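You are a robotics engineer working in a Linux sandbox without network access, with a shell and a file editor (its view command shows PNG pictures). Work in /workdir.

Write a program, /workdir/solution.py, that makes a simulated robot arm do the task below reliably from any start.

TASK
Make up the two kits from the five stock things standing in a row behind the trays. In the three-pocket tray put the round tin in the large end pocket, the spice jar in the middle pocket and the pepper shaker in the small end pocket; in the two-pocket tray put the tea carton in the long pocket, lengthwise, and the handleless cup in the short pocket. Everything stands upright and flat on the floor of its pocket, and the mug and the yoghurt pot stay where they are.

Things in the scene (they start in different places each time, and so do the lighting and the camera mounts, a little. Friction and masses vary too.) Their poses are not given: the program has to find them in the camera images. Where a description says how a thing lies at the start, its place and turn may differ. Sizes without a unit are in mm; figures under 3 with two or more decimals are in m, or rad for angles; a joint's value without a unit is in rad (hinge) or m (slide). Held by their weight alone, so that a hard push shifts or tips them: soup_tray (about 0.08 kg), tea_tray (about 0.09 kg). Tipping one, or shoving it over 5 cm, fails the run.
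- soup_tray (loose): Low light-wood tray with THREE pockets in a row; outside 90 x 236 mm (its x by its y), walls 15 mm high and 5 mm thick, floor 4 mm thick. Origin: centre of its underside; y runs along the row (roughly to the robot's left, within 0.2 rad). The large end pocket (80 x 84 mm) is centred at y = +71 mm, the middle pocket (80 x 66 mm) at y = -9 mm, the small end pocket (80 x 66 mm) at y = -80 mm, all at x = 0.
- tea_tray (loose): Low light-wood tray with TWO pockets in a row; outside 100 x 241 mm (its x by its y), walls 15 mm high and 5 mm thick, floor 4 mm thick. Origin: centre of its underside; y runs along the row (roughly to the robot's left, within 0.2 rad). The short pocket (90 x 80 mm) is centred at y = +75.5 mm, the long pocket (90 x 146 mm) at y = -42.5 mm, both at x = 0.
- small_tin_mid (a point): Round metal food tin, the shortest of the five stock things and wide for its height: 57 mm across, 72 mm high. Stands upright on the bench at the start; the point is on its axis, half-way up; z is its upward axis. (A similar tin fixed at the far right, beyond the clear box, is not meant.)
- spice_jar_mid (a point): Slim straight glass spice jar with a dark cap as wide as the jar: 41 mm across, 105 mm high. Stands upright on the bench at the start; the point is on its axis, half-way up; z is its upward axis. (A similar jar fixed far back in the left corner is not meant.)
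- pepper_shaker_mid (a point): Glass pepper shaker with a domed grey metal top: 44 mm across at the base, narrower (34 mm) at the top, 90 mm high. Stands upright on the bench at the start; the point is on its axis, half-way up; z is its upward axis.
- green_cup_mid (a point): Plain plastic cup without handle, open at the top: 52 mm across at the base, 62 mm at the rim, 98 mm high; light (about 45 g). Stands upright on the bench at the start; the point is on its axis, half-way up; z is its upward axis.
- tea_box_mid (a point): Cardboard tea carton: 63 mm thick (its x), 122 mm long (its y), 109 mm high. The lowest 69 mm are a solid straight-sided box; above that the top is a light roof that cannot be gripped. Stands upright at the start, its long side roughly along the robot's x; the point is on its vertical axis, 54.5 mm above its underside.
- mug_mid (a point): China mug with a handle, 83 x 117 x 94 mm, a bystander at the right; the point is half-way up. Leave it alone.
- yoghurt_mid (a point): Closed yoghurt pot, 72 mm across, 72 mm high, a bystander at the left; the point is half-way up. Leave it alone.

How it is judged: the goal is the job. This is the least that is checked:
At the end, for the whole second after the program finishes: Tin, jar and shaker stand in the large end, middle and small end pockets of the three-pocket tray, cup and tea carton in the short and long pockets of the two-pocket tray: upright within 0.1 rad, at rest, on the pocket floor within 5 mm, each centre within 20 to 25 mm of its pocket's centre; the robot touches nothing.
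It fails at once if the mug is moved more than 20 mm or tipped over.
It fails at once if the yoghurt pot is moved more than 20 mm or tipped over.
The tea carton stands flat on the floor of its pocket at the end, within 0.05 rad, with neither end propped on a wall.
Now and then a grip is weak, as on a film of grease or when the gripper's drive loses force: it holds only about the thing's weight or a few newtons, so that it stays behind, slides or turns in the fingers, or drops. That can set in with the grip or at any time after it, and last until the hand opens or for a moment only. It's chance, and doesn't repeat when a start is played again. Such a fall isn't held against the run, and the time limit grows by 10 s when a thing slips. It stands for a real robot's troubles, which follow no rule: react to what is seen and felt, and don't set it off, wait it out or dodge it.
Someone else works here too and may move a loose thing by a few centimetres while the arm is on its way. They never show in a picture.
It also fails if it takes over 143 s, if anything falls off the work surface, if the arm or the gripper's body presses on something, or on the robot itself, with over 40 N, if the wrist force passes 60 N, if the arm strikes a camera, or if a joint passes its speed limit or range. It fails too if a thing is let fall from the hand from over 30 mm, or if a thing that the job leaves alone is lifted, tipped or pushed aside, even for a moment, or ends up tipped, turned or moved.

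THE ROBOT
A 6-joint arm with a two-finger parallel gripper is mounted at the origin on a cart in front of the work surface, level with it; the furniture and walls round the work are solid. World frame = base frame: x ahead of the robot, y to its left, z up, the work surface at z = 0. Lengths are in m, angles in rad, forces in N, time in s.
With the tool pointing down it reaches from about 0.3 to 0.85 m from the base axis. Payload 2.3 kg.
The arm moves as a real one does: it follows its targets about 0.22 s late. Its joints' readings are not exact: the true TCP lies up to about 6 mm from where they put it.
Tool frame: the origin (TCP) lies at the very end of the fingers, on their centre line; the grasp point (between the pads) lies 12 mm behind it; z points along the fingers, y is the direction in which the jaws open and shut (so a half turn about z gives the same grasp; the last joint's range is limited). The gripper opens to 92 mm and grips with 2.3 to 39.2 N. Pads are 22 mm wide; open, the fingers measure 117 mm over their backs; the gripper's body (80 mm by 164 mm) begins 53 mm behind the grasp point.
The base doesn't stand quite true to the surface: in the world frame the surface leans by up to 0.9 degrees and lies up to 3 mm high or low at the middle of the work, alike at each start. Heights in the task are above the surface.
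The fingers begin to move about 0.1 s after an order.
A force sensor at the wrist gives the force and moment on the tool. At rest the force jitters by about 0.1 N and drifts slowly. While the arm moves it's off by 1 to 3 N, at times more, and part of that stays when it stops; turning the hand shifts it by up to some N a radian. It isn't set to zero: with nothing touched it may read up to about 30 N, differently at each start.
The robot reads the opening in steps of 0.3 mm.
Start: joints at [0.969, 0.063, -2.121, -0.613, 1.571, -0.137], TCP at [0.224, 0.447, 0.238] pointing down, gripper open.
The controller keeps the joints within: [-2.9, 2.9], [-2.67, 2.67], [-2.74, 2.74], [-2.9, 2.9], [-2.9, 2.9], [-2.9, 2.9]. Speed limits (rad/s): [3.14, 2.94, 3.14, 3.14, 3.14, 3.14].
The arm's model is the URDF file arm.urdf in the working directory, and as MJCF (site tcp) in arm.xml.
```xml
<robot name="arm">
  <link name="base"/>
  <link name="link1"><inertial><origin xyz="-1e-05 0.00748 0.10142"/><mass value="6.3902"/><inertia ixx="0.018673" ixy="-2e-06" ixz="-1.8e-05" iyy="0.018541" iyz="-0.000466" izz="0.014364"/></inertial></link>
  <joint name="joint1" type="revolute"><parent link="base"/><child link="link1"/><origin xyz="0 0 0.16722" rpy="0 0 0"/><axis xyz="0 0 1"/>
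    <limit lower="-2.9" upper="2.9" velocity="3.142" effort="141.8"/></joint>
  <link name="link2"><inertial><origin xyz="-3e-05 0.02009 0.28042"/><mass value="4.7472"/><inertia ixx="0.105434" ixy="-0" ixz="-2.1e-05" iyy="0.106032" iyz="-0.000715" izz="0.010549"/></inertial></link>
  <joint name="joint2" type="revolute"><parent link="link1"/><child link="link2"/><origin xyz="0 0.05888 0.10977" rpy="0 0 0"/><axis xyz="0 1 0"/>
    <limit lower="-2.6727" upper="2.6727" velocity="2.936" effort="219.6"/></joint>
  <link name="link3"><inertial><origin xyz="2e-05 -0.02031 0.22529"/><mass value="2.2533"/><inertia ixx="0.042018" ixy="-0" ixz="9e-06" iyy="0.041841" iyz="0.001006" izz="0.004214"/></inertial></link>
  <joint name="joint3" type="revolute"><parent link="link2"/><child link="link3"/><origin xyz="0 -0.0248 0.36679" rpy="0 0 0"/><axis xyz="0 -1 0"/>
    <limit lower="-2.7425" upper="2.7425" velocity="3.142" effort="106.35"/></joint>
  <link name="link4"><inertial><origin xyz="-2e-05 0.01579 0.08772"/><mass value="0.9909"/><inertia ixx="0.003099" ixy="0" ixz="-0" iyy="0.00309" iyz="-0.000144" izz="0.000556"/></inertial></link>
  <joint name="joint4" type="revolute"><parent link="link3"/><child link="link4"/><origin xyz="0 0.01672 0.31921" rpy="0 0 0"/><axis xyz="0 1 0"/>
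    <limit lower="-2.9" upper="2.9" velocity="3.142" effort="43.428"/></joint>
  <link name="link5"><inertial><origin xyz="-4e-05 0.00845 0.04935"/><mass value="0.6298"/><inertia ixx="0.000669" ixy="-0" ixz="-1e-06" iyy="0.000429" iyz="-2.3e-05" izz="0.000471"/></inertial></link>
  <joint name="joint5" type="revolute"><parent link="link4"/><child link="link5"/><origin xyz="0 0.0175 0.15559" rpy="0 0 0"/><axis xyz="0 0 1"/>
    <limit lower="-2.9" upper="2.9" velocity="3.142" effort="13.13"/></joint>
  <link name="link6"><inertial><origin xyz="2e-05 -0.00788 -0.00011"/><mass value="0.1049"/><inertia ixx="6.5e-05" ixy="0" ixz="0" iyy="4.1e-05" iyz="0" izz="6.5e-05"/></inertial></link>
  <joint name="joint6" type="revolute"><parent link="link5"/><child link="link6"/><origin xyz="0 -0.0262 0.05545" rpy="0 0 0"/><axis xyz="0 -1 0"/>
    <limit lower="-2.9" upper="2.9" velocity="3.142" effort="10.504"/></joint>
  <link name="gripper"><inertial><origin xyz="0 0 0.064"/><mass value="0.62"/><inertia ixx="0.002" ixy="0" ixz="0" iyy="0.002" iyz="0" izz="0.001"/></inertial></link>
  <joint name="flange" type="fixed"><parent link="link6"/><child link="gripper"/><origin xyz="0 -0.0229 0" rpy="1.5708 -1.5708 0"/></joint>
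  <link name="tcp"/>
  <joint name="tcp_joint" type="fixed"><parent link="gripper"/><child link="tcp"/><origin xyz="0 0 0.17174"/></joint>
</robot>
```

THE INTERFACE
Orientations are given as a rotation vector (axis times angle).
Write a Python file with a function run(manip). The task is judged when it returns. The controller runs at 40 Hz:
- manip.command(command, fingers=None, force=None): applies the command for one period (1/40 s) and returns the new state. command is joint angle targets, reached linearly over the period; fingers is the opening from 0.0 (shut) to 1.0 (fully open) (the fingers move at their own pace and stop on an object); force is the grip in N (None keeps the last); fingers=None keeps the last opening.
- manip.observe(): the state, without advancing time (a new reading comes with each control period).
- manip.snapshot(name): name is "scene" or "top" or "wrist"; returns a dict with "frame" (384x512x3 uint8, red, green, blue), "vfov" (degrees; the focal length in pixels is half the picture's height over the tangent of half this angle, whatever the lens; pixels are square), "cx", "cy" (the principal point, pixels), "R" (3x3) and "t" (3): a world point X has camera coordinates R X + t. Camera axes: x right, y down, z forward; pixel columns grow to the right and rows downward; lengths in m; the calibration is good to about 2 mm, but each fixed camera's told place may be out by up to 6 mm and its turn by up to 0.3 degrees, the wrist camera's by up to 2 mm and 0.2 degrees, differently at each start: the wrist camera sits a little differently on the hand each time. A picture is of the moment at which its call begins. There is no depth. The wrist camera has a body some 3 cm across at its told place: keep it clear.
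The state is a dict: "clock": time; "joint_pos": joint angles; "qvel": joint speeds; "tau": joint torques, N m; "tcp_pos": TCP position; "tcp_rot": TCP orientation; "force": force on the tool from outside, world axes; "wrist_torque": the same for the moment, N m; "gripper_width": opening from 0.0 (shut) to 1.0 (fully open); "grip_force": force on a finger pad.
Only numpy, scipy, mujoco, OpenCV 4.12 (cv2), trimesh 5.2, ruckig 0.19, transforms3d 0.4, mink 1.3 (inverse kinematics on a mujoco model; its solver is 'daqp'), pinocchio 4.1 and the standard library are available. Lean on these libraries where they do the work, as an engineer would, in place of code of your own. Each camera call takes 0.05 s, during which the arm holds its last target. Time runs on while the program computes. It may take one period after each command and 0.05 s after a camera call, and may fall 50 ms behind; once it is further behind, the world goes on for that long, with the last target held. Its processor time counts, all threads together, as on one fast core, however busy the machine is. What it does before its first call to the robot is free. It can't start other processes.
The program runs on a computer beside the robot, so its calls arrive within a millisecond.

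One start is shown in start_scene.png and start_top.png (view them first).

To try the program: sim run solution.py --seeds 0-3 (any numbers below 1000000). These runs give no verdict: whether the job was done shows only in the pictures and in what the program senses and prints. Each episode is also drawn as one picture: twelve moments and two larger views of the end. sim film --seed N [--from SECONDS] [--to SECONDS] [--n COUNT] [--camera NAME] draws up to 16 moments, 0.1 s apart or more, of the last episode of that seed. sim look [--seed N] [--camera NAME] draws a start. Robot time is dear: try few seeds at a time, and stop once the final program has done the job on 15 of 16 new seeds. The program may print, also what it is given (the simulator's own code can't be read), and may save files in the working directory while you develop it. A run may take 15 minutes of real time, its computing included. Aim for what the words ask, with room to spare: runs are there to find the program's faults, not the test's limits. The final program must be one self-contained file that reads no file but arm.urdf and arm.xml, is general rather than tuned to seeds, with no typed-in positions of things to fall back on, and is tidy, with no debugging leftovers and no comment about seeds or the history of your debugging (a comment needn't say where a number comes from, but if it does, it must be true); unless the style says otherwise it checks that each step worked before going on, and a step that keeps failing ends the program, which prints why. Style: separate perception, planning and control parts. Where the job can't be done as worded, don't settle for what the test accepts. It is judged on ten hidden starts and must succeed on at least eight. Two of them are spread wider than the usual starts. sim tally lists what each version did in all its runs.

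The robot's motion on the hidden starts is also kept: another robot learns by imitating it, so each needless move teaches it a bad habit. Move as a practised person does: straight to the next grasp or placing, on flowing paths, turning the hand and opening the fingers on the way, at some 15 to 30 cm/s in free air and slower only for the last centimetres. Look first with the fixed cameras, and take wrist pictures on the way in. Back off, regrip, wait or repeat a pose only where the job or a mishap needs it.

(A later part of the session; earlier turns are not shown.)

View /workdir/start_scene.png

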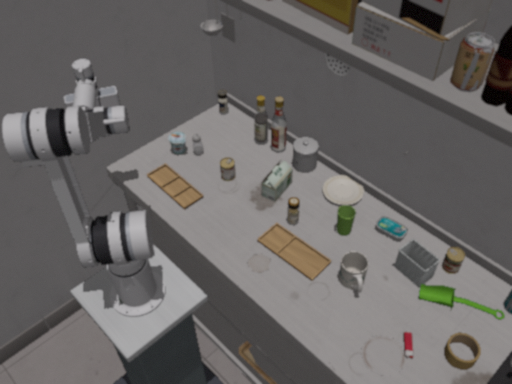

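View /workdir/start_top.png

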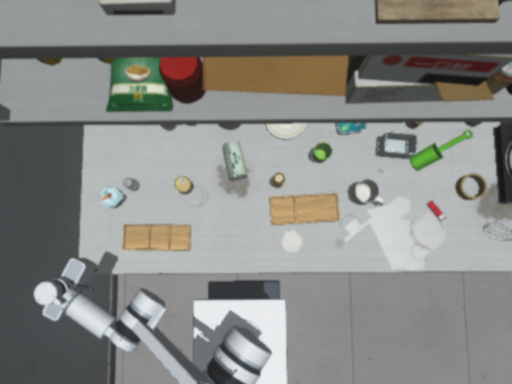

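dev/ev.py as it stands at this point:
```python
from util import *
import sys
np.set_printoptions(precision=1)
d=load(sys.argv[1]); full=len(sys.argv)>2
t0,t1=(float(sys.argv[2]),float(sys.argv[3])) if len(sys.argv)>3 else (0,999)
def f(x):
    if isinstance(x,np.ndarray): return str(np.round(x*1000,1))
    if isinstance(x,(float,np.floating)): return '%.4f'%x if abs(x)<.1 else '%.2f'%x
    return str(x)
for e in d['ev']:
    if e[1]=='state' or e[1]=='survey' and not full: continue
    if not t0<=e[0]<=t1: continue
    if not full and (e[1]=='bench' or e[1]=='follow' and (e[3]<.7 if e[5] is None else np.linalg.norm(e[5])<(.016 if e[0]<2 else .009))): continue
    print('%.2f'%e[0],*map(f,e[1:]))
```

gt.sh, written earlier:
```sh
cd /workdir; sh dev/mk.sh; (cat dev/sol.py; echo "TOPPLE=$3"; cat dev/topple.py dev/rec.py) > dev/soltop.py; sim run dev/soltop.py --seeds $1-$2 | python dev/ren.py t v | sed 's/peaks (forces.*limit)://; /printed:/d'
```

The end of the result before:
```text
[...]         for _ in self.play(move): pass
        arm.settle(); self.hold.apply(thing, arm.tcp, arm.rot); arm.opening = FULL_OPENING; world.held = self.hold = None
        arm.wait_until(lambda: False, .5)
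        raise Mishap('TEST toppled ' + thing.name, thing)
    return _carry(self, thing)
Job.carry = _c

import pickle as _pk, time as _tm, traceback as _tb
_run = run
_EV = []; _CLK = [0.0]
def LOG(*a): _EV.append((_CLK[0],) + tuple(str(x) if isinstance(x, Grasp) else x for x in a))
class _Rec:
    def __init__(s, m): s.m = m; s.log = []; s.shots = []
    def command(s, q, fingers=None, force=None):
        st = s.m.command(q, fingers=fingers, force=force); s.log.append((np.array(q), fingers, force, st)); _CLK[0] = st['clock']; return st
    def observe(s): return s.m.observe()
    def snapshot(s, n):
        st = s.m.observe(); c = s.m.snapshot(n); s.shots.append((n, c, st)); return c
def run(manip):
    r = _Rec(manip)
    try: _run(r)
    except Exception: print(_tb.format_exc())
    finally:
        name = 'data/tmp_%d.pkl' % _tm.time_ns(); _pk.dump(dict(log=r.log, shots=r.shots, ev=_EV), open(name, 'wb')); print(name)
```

```bash
cd /workdir/dev && sed -n 260,350p p1_per.py
```

```bash
cd /workdir/dev && export OPENBLAS_NUM_THREADS=1; sh gt.sh 18 19 "dict(jar='bench',shaker='bench',cup='bench',tin='bench')"
```

```text
        model = shade - np.einsum("ij,j->i", weight, shade)[:, None]
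        scale = np.sqrt((weighted(light * light, weight) + 0.002) * (weighted(model * model, weight) + 0.002))
        score += 0.4 * (np.maximum(weighted(light * model, weight) / scale, 0) - 0.4)
    return score, seen


def fit(sights, thing, freedom, reach=(3, 2, 2)):
    """Pull the thing's edges onto the nearest ones in the pictures.

    sights are (view, mask) pairs. Each row of freedom is a way the thing may move: a shift and a turn
    about its middle, as large as is plausible. Returns the moved copy and what is left of each doubt.
    """
    thing = replace(thing)
    freedom = np.asarray(freedom, float)
    total = np.zeros(len(freedom))
    for pixels in reach:
        hessian, gradient = np.eye(len(freedom)), -total
        for view, mask in sights:
            at, normal, length = view.edges_of(thing, creases=not thing.dividers)
            steps = span(pixels + 0.5, 0.5)
            centre = view.project(at)
            probe = (centre[:, None] + steps[:, None] * normal[:, None]).astype(np.float32)
            xx, yy, xy = cv2.split(cv2.remap(view.tint_tensor if thing.dividers else view.tensor, probe, None, cv2.INTER_LINEAR))
            nx, ny = normal.T[:, :, None]
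            across = np.sqrt(np.maximum((xx - yy) * (nx * nx - ny * ny) + 4 * xy * nx * ny, 0))
            inner = across[:, 1:-1]
            peaks = np.where((inner >= across[:, :-2]) & (inner >= across[:, 2:]), inner, 0)
            k = (peaks * np.exp(-0.5 * (steps[1:-1] / pixels) ** 2)).argmax(1)
            rows = np.arange(len(k))
            peak = peaks[rows, k]
            around = np.stack([across[rows, k + i] for i in range(3)], 1) ** 4 + 1e-12
            miss = steps[k + 1] + 0.5 * (around[:, 2] - around[:, 0]) / around.sum(1)
            weight = cv2.remap(mask, probe, None, cv2.INTER_NEAREST).min(1) * np.minimum(length, 4) / 4
            weight *= peak ** 2 / (peak ** 2 + 0.03 ** 2) / (1 + (2 * miss / pixels) ** 2) ** 2
            motion = freedom[:, None, :3] + np.cross(freedom[:, None, 3:], at - thing.middle)
            jacobian = 100 * ((view.project(at + motion / 100) - centre) * normal).sum(-1)
            hessian = hessian + (jacobian * weight) @ jacobian.T
            gradient = gradient + (jacobian * weight) @ miss
        step = np.linalg.solve(hessian, gradient)
        total = total + step
        twist, middle = step @ freedom, thing.middle
        thing.rot = Rotation.from_rotvec(twist[3:]).as_matrix() @ thing.rot
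        thing.pos = middle + twist[:3] - thing.rot[:, 2] * thing.shape.height / 2
    return thing, np.sqrt(np.diag(np.linalg.inv(hessian)))


def on_bench(thing):
    """The ways a thing at rest may differ from where it is thought to be."""
    if thing.upright:
        return np.diag([10 * MM, 10 * MM, 0, 0, 0, 0 if thing.is_round else 0.1])
    return np.diag([10 * MM, 10 * MM, 2 * MM, 0.04, 0.04, 0.1])


def footprint(thing):
    """The thing's outline from above as a rounded box: centre, axes, half sizes, corner radius."""
    if thing.is_round and abs(thing.rot[2, 2]) > 0.99:
        return thing.middle[:2], np.eye(2), np.zeros(2), thing.shape.hull[:, 0].max()
    centre, size, angle = cv2.minAreaRect(thing.hull()[:, :2].astype(np.float32))
    return np.array(centre), about_z(np.radians(angle))[:2, :2], np.array(size) / 2, 0.0


def gap(outline, points):
    """Level distance from a rounded box to points; negative inside it."""
    centre, axes, half, radius = outline
    beyond = np.abs((points[..., :2] - centre) @ axes) - half
    x, y = beyond[..., 0], beyond[..., 1]
    return np.hypot(np.maximum(x, 0), np.maximum(y, 0)) + np.minimum(np.maximum(x, y), 0) - radius


def walls(tray):
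    """The outlines of a tray's walls."""
    half_x, half_y = tray.shape.hull[:, :2].max(0)
    half = 2.5 * MM
    boxes = [((side * (half_x - half), 0), (half, half_y)) for side in (-1, 1)]
    boxes += [((0, y), (half_x, half)) for y in (*tray.dividers, half_y - half, half - half_y)]
    return [(tray.to_world(np.array([*at, 0]))[:2], tray.rot[:2, :2], np.array(size), 0) for at, size in boxes]


def search(sights, thing, places, rotations, others=(), tile=0.2):
    """The best match among the given places of the thing's middle and turns: (score, moved copy)."""
    girth = np.abs(thing.shape.hull[:, 0]).max()
    for other in others:
        places = places[gap(footprint(other), places) > girth - 12 * MM]
    best = -np.inf, thing
    tiles = np.floor((places[:, :2] - places[:, :2].min(0, initial=9)) / tile) @ [1, 100]
    for key, rot in itertools.product(np.unique(tiles), rotations):
        part = places[tiles == key]
        centre = part.mean(0)
        trial = replace(thing, rot=rot, pos=centre - rot[:, 2] * thing.shape.height / 2)
        scores = np.mean([match(view, mask, trial, part - centre)[0] for view, mask in sights], axis=0)
        if scores.max() > best[0]:
```

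```text
seed 18: stopped at 61.18 s: the arm or the gripper's body pressed on something with over 40 N (gripper body/arm wrist3 on tea_box_c0) (61.18 s, 2.13 s of it while the program computed)
   {'wrist_N': 40.76, 'joint_speed': 0.55}; upsets: ['small_tin was moved 35 mm at 2.4 s']
    6.6 s: TEST toppled cup.
    32.8 s: TEST toppled shaker.
    43.7 s: TEST toppled jar.
seed 19: ran (31.49 s, 1.09 s of it while the program computed)
   {'wrist_N': 19.11, 'joint_speed': 0.37}
    6.4 s: TEST toppled shaker.
    19.1 s: the shaker does not rest where it should.
    20.7 s: the shaker does not rest where it should.
    22.3 s: the shaker does not rest where it should.
    23.8 s: the shaker does not rest where it should.
    25.4 s: the shaker does not rest where it should.
    27.0 s: the shaker does not rest where it should.
    29.3 s: the shaker does not rest where it should.
    Stopped: the shaker could not be put in its pocket.
seed 18 drawn, picture: /workdir/pics/film_55_18.png
seed 19 drawn, picture: /workdir/pics/film_55_19.png
2 run
```

```bash
cd /workdir/dev && export OPENBLAS_NUM_THREADS=1; python ev.py t_18 43 62 | cut -c1-220; echo; python ev.py t_19 6 23 | cut -c1-220
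```

View /workdir/pics/film_55_18.png

View /workdir/pics/film_55_19.png

```text
43.67 MISHAP TEST toppled jar
47.04 cand jar 0.81 1.58 [ 617.2 -177.2   15. ]
47.04 cand jar 0.62 1.58 [ 620.5 -177.7   15.2]
47.04 cand jar 0.47 1.58 [ 611.5 -261.1   15. ]
47.04 cand jar 0.40 1.58 [ 602.5 -260.6   15.3]
47.04 cand jar 0.19 1.57 [508.8 -79.1  15.6]
47.04 follow jar 1.00 0.86 [-0.2  0.1  0.1] [ 622.2 -125.    15.4]
47.04 follow soup tray 0.88 0.92 [1.1 3.6 0. ] [ 432.1 -208.3   -4.5]
47.04 grasp shaker Grasp(point=array([-1.49681889e-05,  1.99837413e-03,  4.94207737e-02]), yaw=np.float64(-1.5513493814843546), tilt=np.float64(0.44999999999999996), opening=0.064, cost=0.2) 4.70
47.04 approach shaker
48.06 follow jar 1.00 0.87 [0.2 0.8 0.3] [ 622.  -124.9   15.5]
48.06 follow shaker 0.75 0.66 [6.2 0.5 0.3] [543.9  -8.8  18.3]
48.06 follow soup tray 0.85 0.94 [-0.2  0.3  0. ] [ 433.2 -204.7   -4.5]
48.58 follow jar 1.00 0.84 [ 0.2  0.1 -0.9] [ 622.2 -124.    15.8]
48.58 follow shaker 0.86 0.71 [-2.  -1.3  0.3] [550.1  -8.3  18.6]
48.58 follow soup tray 0.48 0.94 [ 0.1 -0.2  0. ] [ 433.  -204.4   -4.5]
48.83 follow jar 0.76 0.67 [ 0.2 -1.   0.1] [ 622.4 -124.    14.9]
48.83 follow shaker 0.92 0.74 [-3.7  0.9 -0.3] [548.1  -9.6  18.9]
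48.83 follow soup tray 0.34 0.94 [ 0.3 -0.2  0. ] [ 433.1 -204.6   -4.5]
49.33 follow shaker 0.91 0.84 [ 1.6  1.3 -1.8] [544.4  -8.7  18.6]
49.33 follow soup tray 0.0319 0.37 [-0.7 -0.1  0. ] [ 433.4 -204.7   -4.5]
49.88 grip shaker 0.0381 13.81 [ 0.6 -0.1  1.5]
50.41 hold shaker 0.88 [0. 0. 0.] 1.16 0.0379 13.88 [544.3 -52.6  16. ]
50.41 follow soup tray 0.0308 0.37 [-1.2  1.2  0. ] [ 433.4 -204.7   -4.5]
50.88 hold shaker 0.85 [0. 0. 0.] 1.16 0.0379 13.87 [543.4 -59.5  83.6]
50.88 follow soup tray 0.13 1.06 [-0.8  0.3  0. ] [ 433.4 -204.7   -4.5]
51.36 hold shaker 0.92 [0. 0. 0.] 1.16 0.0379 13.86 [524.7 -88.5 106.9]
51.36 follow jar 1.00 0.75 [ 0.6 -1.5  0.7] [ 622.5 -124.9   15. ]
51.36 follow soup tray 0.39 0.96 [ 0.2 -1.3  0. ] [ 433.1 -204.6   -4.5]
51.83 hold shaker 0.81 [0. 0. 0.] 1.16 0.0379 13.85 [ 506.1 -122.5  107. ]
51.83 follow jar 1.00 0.80 [ 0.9  0.5 -0.3] [ 623.2 -126.4   15.7]
51.83 follow soup tray 0.72 0.90 [0.5 0.1 0. ] [ 433.3 -205.8   -4.5]
52.33 hold shaker 0.74 [0. 0. 0.] 1.16 0.0379 13.83 [ 486.4 -157.3  107.4]
52.33 follow jar 0.67 0.85 [0.6 0.2 0.2] [ 624.1 -126.    15.4]
52.33 follow soup tray 0.81 0.88 [1.  0.8 0. ] [ 433.8 -205.7   -4.5]
52.83 hold shaker 0.82 [0. 0. 0.] 1.16 0.0379 13.81 [ 467.8 -191.5  107.4]
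52.83 follow mug 0.80 0.70 [-3.8 15.4  0. ] [ 514.8 -408.4   -4.5]
52.83 follow soup tray 0.50 0.93 [0.8 0.1 0. ] [ 434.8 -204.9   -4.5]
53.33 hold shaker 0.82 [0. 0. 0.] 1.16 0.0379 13.80 [ 449.7 -225.1  107.3]
53.33 follow mug 0.87 0.91 [-1.2  6.1  0. ] [ 511.  -393.1   -4.5]
53.33 follow soup tray 0.25 1.05 [ 0.5 -0.2  0. ] [ 435.5 -204.8   -4.5]
53.83 hold shaker 0.81 [0. 0. 0.] 1.16 0.0379 13.79 [ 430.9 -260.2  107.3]
53.83 follow mug 0.50 0.88 [3.5 1.  0. ] [ 509.8 -387.    -4.5]
54.08 hold shaker 0.72 [0. 0. 0.] 1.16 0.0379 13.79 [ 423.4 -276.6  103.6]
54.28 hold shaker 0.74 [0. 0. 0.] 1.16 0.0379 13.79 [ 419.5 -284.5   86.6]
54.93 touch shaker 0.0018 [-312.7  806.5 4796. ]
54.96 hold shaker 0.71 [0. 0. 0.] 1.16 0.0379 14.42 [ 417.2 -287.6   47. ]
55.18 grasp jar Grasp(point=array([6.02535139e-06, 1.99723989e-03, 4.71451358e-02]), yaw=np.float64(1.4839458283322169), tilt=np.float64(-0.6), opening=0.067, cost=0.6000000000000001) 5.10
55.18 approach jar
55.93 follow shaker 0.48 1.05 [ 3.4 -2.4 -0. ] [ 422.3 -284.    -0.5]
59.16 follow jar 0.86 0.86 [-0.2  1.8  0. ] [ 624.7 -125.8   15.6]
59.16 follow carton 0.95 0.62 [-11.8  28.5   0. ] [ 641.9 -340.4   -4.5]
59.68 follow jar 0.85 0.76 [-1.1 -0.3 -0.2] [ 624.5 -124.    15.6]
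59.68 follow carton 0.62 0.62 [-7.5  6.5  0. ] [ 630.1 -311.9   -4.5]
60.21 follow tin 0.87 0.87 [-1.5  3.4  0. ] [595.5 218.1  -4.5]
60.21 follow jar 0.66 0.81 [-1.4 -0.4 -0. ] [ 623.5 -124.3   15.4]
60.66 follow jar 0.54 0.87 [-0.7 -7.6  0.3] [ 622.1 -124.8   15.4]
60.66 follow tea tray 0.28 1.07 [-4.4  5.4  0. ] [401.8 298.   -4.5]
60.66 follow soup tray 0.16 1.12 [-2.8 -2.5  0. ] [ 435.9 -205.    -4.5]

6.44 MISHAP TEST toppled shaker
9.57 cand shaker 0.77 1.58 [504.  317.8  17.4]
9.57 cand shaker 0.75 1.60 [504.7 317.9  17.2]
9.57 cand shaker 0.52 1.56 [527.5 308.7  17.5]
9.57 cand shaker 0.45 1.55 [529.1 309.7  17.4]
9.57 cand shaker 0.38 1.57 [525.  306.2  17.4]
9.57 follow tin 0.77 1.09 [-0.7  5.9  0. ] [561.5  41.4  -4.5]
9.57 follow yoghurt 0.70 0.79 [-6.1 -0.6  0. ] [535.3 470.6  -4.5]
9.57 follow shaker 1.00 0.85 [ 0.3  0.1 -0.1] [546.  301.7  18. ]
9.57 follow tea tray 0.95 1.04 [1.  3.3 0. ] [429.1 120.3  -4.5]
9.57 grasp shaker Grasp(point=array([2.95477213e-06, 1.99960401e-03, 4.94603127e-02]), yaw=np.float64(-0.37687668968362753), tilt=np.float64(-0.75), opening=0.064, cost=0.2) 4.27
9.57 approach shaker
10.49 follow tin 0.91 1.09 [ 0.2 -0.1  0. ] [560.7  47.3  -4.5]
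10.49 follow yoghurt 0.79 0.78 [ 2.2 -0.1  0. ] [529.2 470.   -4.5]
10.49 follow shaker 1.00 0.86 [ 0.5  0.4 -0.2] [546.3 301.8  18. ]
10.49 follow tea tray 0.92 1.04 [0.5 0.2 0. ] [430.2 123.7  -4.5]
11.02 follow tin 1.00 1.10 [ 0.9 -0.3  0. ] [561.   47.2  -4.5]
11.02 follow yoghurt 0.52 0.82 [-0.5  1.6  0. ] [531.5 470.   -4.5]
11.02 follow shaker 1.00 0.91 [ 3.2 -0.9 -0.1] [546.8 302.2  17.8]
11.02 follow tea tray 0.79 1.09 [1.3 0.5 0. ] [430.7 123.9  -4.5]
11.57 follow tin 0.98 0.97 [-0.2  1.5  0. ] [561.9  46.9  -4.5]
11.57 follow shaker 0.54 0.87 [-7.5  3.2 -0.7] [549.9 301.4  17.7]
11.57 follow tea tray 0.43 1.08 [-0.1  0.1 -0. ] [432.1 124.4  -4.5]
12.09 follow tin 0.47 0.54 [ 0.4 -2.7  0. ] [561.6  48.4  -4.5]
12.09 follow shaker 0.56 0.76 [-2.1  1.1 -0.9] [542.5 304.6  17.1]
12.09 follow tea tray 0.30 0.91 [-1.1 -1.3  0. ] [431.9 124.4  -4.5]
12.62 grip shaker 0.0374 14.10 [0.4 0.1 1.8]
13.14 hold shaker 0.96 [0. 0. 0.] -0.83 0.0371 13.66 [503.8 319.9  17.6]
13.14 follow tea tray 0.26 1.04 [ 0.3 -1.4  0. ] [431.1 123.5  -4.5]
13.64 hold shaker 0.73 [0. 0. 0.] -0.83 0.0371 13.66 [502.1 309.3  87.9]
13.64 follow tin 0.92 0.97 [ 0.3 -1.2  0. ] [562.1  45.7  -4.5]
13.64 follow tea tray 0.31 1.02 [ 0.1 -1.7  0. ] [431.3 122.5  -4.5]
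14.14 hold shaker 0.63 [0. 0. 0.] -0.83 0.0371 13.65 [492.  247.8 105.3]
14.14 follow tin 1.00 1.06 [-1.4  2.   0. ] [562.4  44.6  -4.5]
14.14 follow tea tray 0.35 1.00 [-0.8  2.2 -0. ] [431.4 121.2  -4.5]
14.64 hold shaker 0.67 [0. 0. 0.] -0.83 0.0371 13.64 [481.5 180.8 106.2]
14.64 follow tin 1.00 1.14 [-0.9  0.5  0. ] [561.   46.6  -4.5]
14.64 follow tea tray 0.29 1.15 [-0.6  1.2  0. ] [430.7 123.1  -4.5]
15.14 hold shaker 0.77 [0. 0. 0.] -0.83 0.0371 13.63 [470.8 113.8 106.4]
15.14 follow tin 1.00 1.20 [-0.7  0.2  0. ] [560.2  47.1  -4.5]
15.14 follow tea tray 0.43 1.08 [-1.3 -0.5 -0. ] [430.3 124.   -4.5]
15.64 hold shaker 0.83 [0. 0. 0.] -0.83 0.0371 13.62 [459.   46.9 105.8]
15.64 follow tin 1.00 0.90 [-0.4 -0.3  0. ] [559.4  47.3  -4.5]
15.64 follow jar 0.55 0.92 [-3.5  5.4  0. ] [ 570.3 -114.1   -4.5]
15.64 follow tea tray 0.70 1.02 [-0.4 -2.1  0. ] [429.  123.5  -4.5]
15.64 follow soup tray 0.19 1.10 [-2.8  0.5  0. ] [ 408.8 -277.4   -4.5]
16.14 hold shaker 0.62 [0. 0. 0.] -0.83 0.0371 13.61 [445.6 -18.5 105.8]
16.14 follow tin 0.69 1.17 [-0.1 -0.5  0. ] [559.1  47.   -4.5]
16.14 follow jar 1.00 0.95 [-0.6 -0.4  0. ] [ 566.7 -108.7   -4.5]
16.14 follow tea tray 0.62 0.95 [-0.2  3.   0. ] [428.5 121.4  -4.5]
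16.14 follow soup tray 0.45 1.00 [-1.9  1.   0. ] [ 406.  -276.9   -4.5]
16.64 hold shaker 0.63 [0. 0. 0.] -0.83 0.0371 13.60 [431.6 -84.1 105.8]
16.64 follow jar 0.84 0.96 [0.3 0.1 0. ] [ 566.2 -109.1   -4.5]
16.64 follow tea tray 0.38 1.05 [-0.1  1.1  0. ] [428.4 124.4  -4.5]
16.64 follow soup tray 0.66 0.94 [0.  0.3 0. ] [ 404.1 -275.9   -4.5]
17.14 hold shaker 0.61 [0. 0. 0.] -0.83 0.0371 13.60 [ 420.7 -150.6  106.6]
17.14 follow tea tray 0.0620 0.66 [1.5 0.6 0. ] [428.2 125.5  -4.5]
17.14 follow soup tray 0.78 0.89 [0.2 0.5 0. ] [ 404.1 -275.6   -4.5]
17.64 hold shaker 0.57 [0. 0. 0.] -0.83 0.0371 13.60 [ 409.8 -216.9  106.2]
17.64 follow mug 0.54 1.01 [-3.5  1.4  0. ] [ 503.8 -433.    -4.5]
17.64 follow soup tray 0.84 0.95 [0.3 0.1 0. ] [ 404.4 -275.1   -4.5]
18.14 hold shaker 0.48 [0. 0. 0.] -0.83 0.0371 13.60 [ 400.9 -284.5  108.2]
18.14 follow mug 1.00 0.92 [0.4 4.9 0. ] [ 500.3 -431.6   -4.5]
18.14 follow soup tray 0.64 0.97 [ 1.4  2.5 -0. ] [ 404.7 -275.    -4.5]
18.49 hold shaker 0.52 [0. 0. 0.] -0.83 0.0371 13.60 [ 395.4 -325.1  103.6]
18.49 follow mug 1.00 0.84 [-0.1  0.9  0. ] [ 500.7 -426.6   -4.5]
18.49 follow soup tray 0.40 0.95 [1.4 0.7 0. ] [ 406.  -272.5   -4.5]
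18.82 hold shaker 0.50 [0. 0. 0.] -0.83 0.0371 13.60 [ 390.  -348.1   65.6]
18.82 follow mug 0.58 0.88 [-0.  -2.9  0. ] [ 500.6 -425.7   -4.5]
18.82 follow soup tray 0.12 0.97 [-0.4  2.   0. ] [ 407.4 -271.8   -4.5]
19.09 touch shaker 0.0089 [ -598.9  2427.  14713.2]
19.12 hold shaker 0.43 [0. 0. 0.] -0.83 0.0371 14.49 [ 390.6 -353.7   47.1]
19.12 follow soup tray 0.12 0.73 [-0.6 -3.8  0. ] [ 407.3 -271.2   -4.5]
19.12 MISHAP the shaker does not rest where it should
19.84 hold shaker 0.50 [0. 0. 0.] -0.83 0.0371 13.60 [ 390.2 -351.3   70.2]
19.84 follow mug 0.72 0.89 [-0.2  0.3  0. ] [ 500.6 -428.6   -4.5]
19.84 follow soup tray 0.12 0.83 [ 0.2 -1.6 -0. ] [ 407.1 -272.3   -4.5]
19.84 approach shaker
20.12 hold shaker 0.51 [0. 0. 0.] -0.83 0.0371 13.60 [ 389.4 -350.8   71.3]
20.12 follow mug 0.72 0.88 [-0.  -0.8  0. ] [ 500.4 -428.3   -4.5]
20.12 follow soup tray 0.12 0.88 [ 0.2 -0.8  0. ] [ 407.2 -272.8   -4.5]
20.32 hold shaker 0.48 [0. 0. 0.] -0.83 0.0371 13.60 [ 390.2 -352.4   66.5]
20.32 follow mug 0.63 0.81 [ 0.1 -0.8  0. ] [ 500.3 -429.1   -4.5]
20.32 follow soup tray 0.11 0.94 [0.1 0.2 0. ] [ 407.2 -273.1   -4.5]
20.52 hold shaker 0.50 [0. 0. 0.] -0.83 0.0371 13.60 [ 390.3 -354.9   51.8]
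20.52 follow soup tray 0.11 0.83 [-0.2  0.1 -0. ] [ 407.3 -273.    -4.5]
20.67 touch shaker 0.0088 [ -994.2  3743.5 18720.2]
20.69 hold shaker 0.43 [0. 0. 0.] -0.83 0.0371 14.88 [ 391.4 -357.1   47. ]
20.69 follow soup tray 0.12 0.85 [-0.4 -3.7  0. ] [ 407.2 -273.    -4.5]
20.69 MISHAP the shaker does not rest where it should
21.42 hold shaker 0.49 [0. 0. 0.] -0.83 0.0371 13.60 [ 390.7 -354.9   70. ]
21.42 follow mug 0.72 0.86 [-0.2 -0.3  0. ] [ 500.4 -429.8   -4.5]
21.42 follow soup tray 0.12 0.87 [ 0.1 -2.7  0. ] [ 407.1 -274.    -4.5]
21.42 approach shaker
21.69 hold shaker 0.50 [0. 0. 0.] -0.83 0.0371 13.60 [ 390.1 -354.3   71.1]
21.69 follow mug 0.72 0.87 [-0.3 -0.4  0. ] [ 500.2 -430.2   -4.5]
21.69 follow soup tray 0.11 0.88 [ 0.4 -1.   0. ] [ 407.1 -274.8   -4.5]
21.89 hold shaker 0.49 [0. 0. 0.] -0.83 0.0371 13.60 [ 390.9 -355.4   66.4]
21.89 follow mug 0.60 0.80 [ 0.1 -0.1  0. ] [ 499.9 -430.6   -4.5]
21.89 follow soup tray 0.10 0.92 [-0.1 -0.4  0. ] [ 407.2 -275.1   -4.5]
22.24 touch shaker 0.0088 [-1316.4  5069.6 19090.6]
22.27 hold shaker 0.43 [0. 0. 0.] -0.83 0.0371 14.94 [ 392.1 -359.4   46.9]
22.27 follow soup tray 0.14 0.49 [ -2.  -13.8   0. ] [ 407.2 -275.2   -4.5]
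22.27 MISHAP the shaker does not rest where it should
22.99 hold shaker 0.50 [0. 0. 0.] -0.83 0.0371 13.60 [ 391.6 -357.1   69.9]
22.99 follow mug 0.72 0.86 [0.8 5.6 0. ] [ 500.  -430.6   -4.5]
22.99 follow soup tray 0.12 0.88 [-0.3 -4.   0. ] [ 407.2 -275.2   -4.5]
22.99 approach shaker
```

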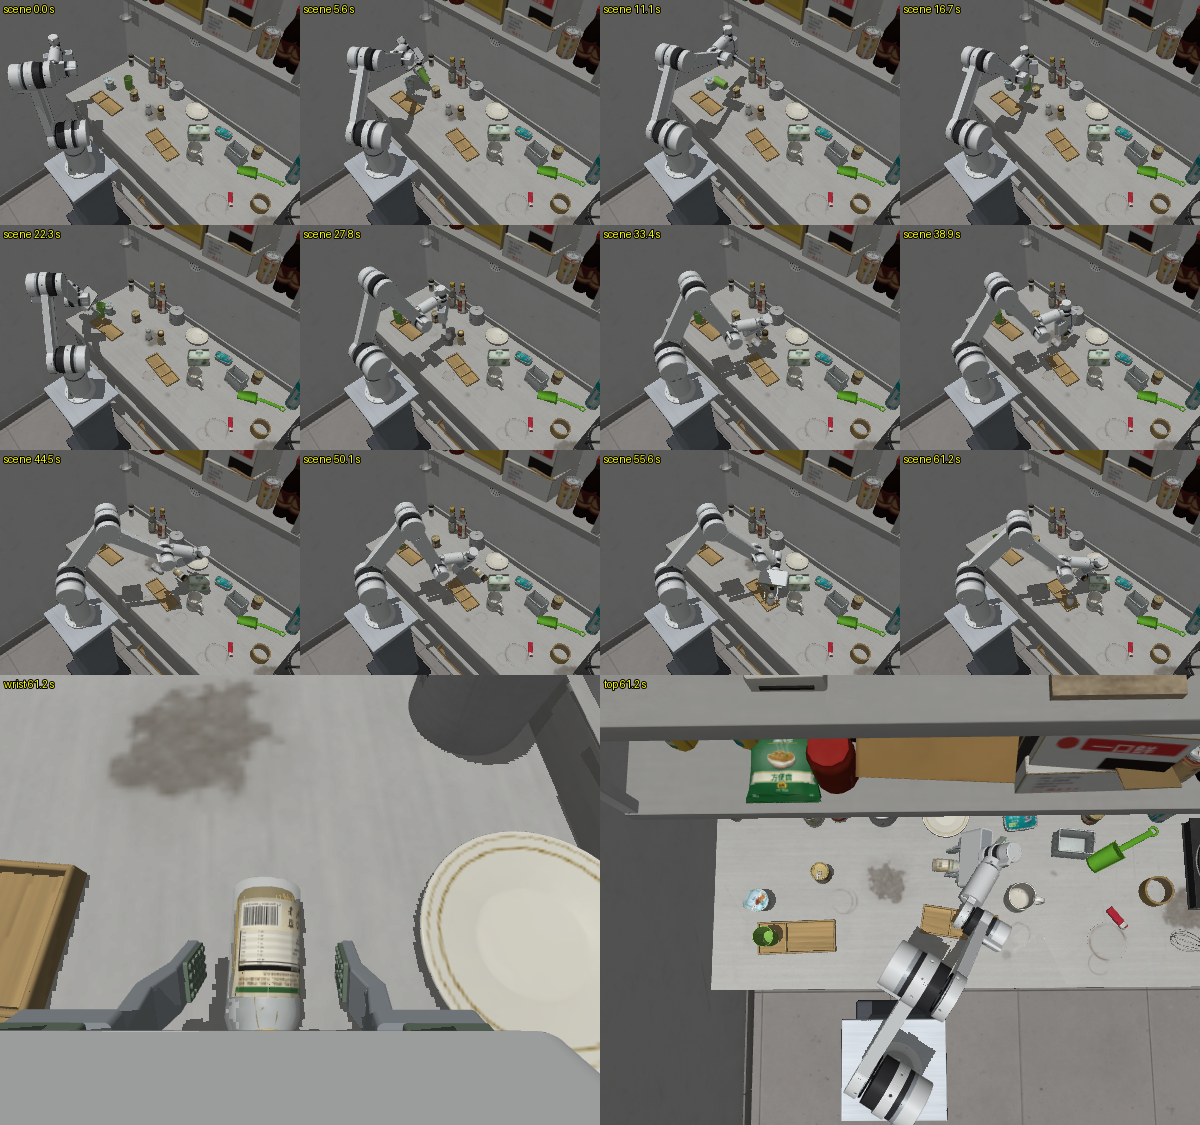

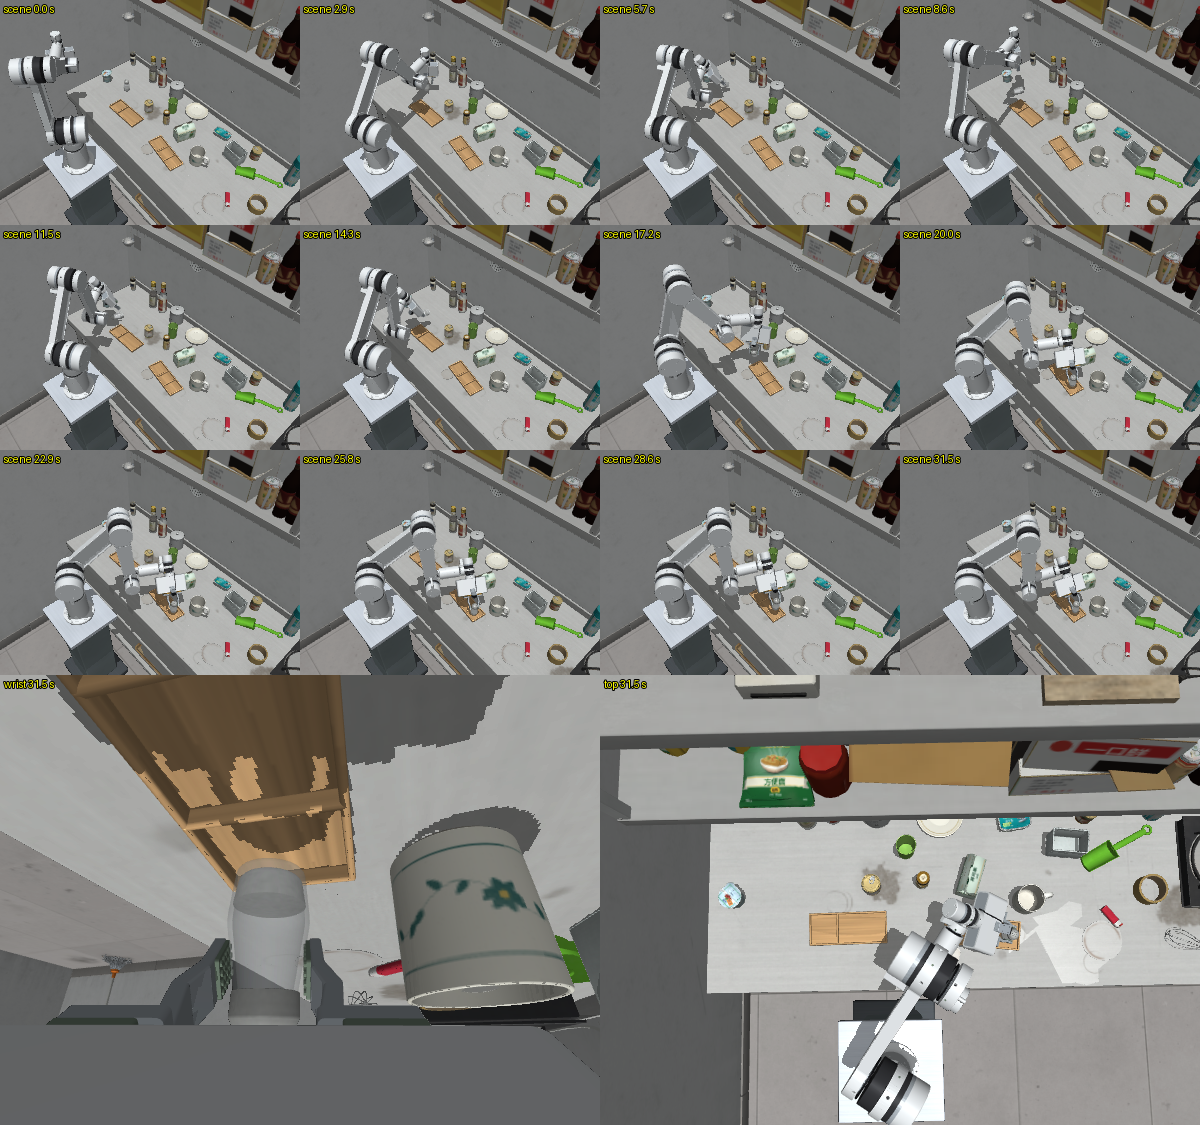

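```bash
cd /workdir/dev && export OPENBLAS_NUM_THREADS=1; cat shots.py; python ev.py t_18 0 62 | grep carton | cut -c1-200; python shots.py t_19 10 21 /tmp/a.png; python shots.py t_18 55 62 /tmp/b.png
```

View /tmp/a.png

View /tmp/b.png

```text
from util import *
import sys
d=load(sys.argv[1]); t0,t1=float(sys.argv[2]),float(sys.argv[3])
S=[s for s in d['shots'] if t0<=s[2]['clock']<=t1 and s[0]=='wrist']
if len(S)>18: S=[S[i] for i in np.linspace(0,len(S)-1,18).astype(int)]
ims=[]
for s in S:
    im=s[1]['frame'][:305].copy(); cv2.putText(im,'%.2f z%.0f w%.0f'%(s[2]['clock'],s[2]['tcp_pos'][2]*1e3,s[2]['gripper_width']*92),(5,20),0,.6,(255,0,0),2); ims.append(im)
while len(ims)%3: ims.append(ims[0]*0)
save(sys.argv[4] if len(sys.argv)>4 else '/tmp/a.png',np.vstack([np.hstack(ims[i:i+3]) for i in range(0,len(ims),3)]))
0.00 survey carton 0.67 [ 641.8 -307.2   -4.5]
24.75 follow carton 0.62 0.67 [  6.1 -17.6   0. ] [ 635.  -321.    -4.5]
59.16 follow carton 0.95 0.62 [-11.8  28.5   0. ] [ 641.9 -340.4   -4.5]
59.68 follow carton 0.62 0.62 [-7.5  6.5  0. ] [ 630.1 -311.9   -4.5]
```

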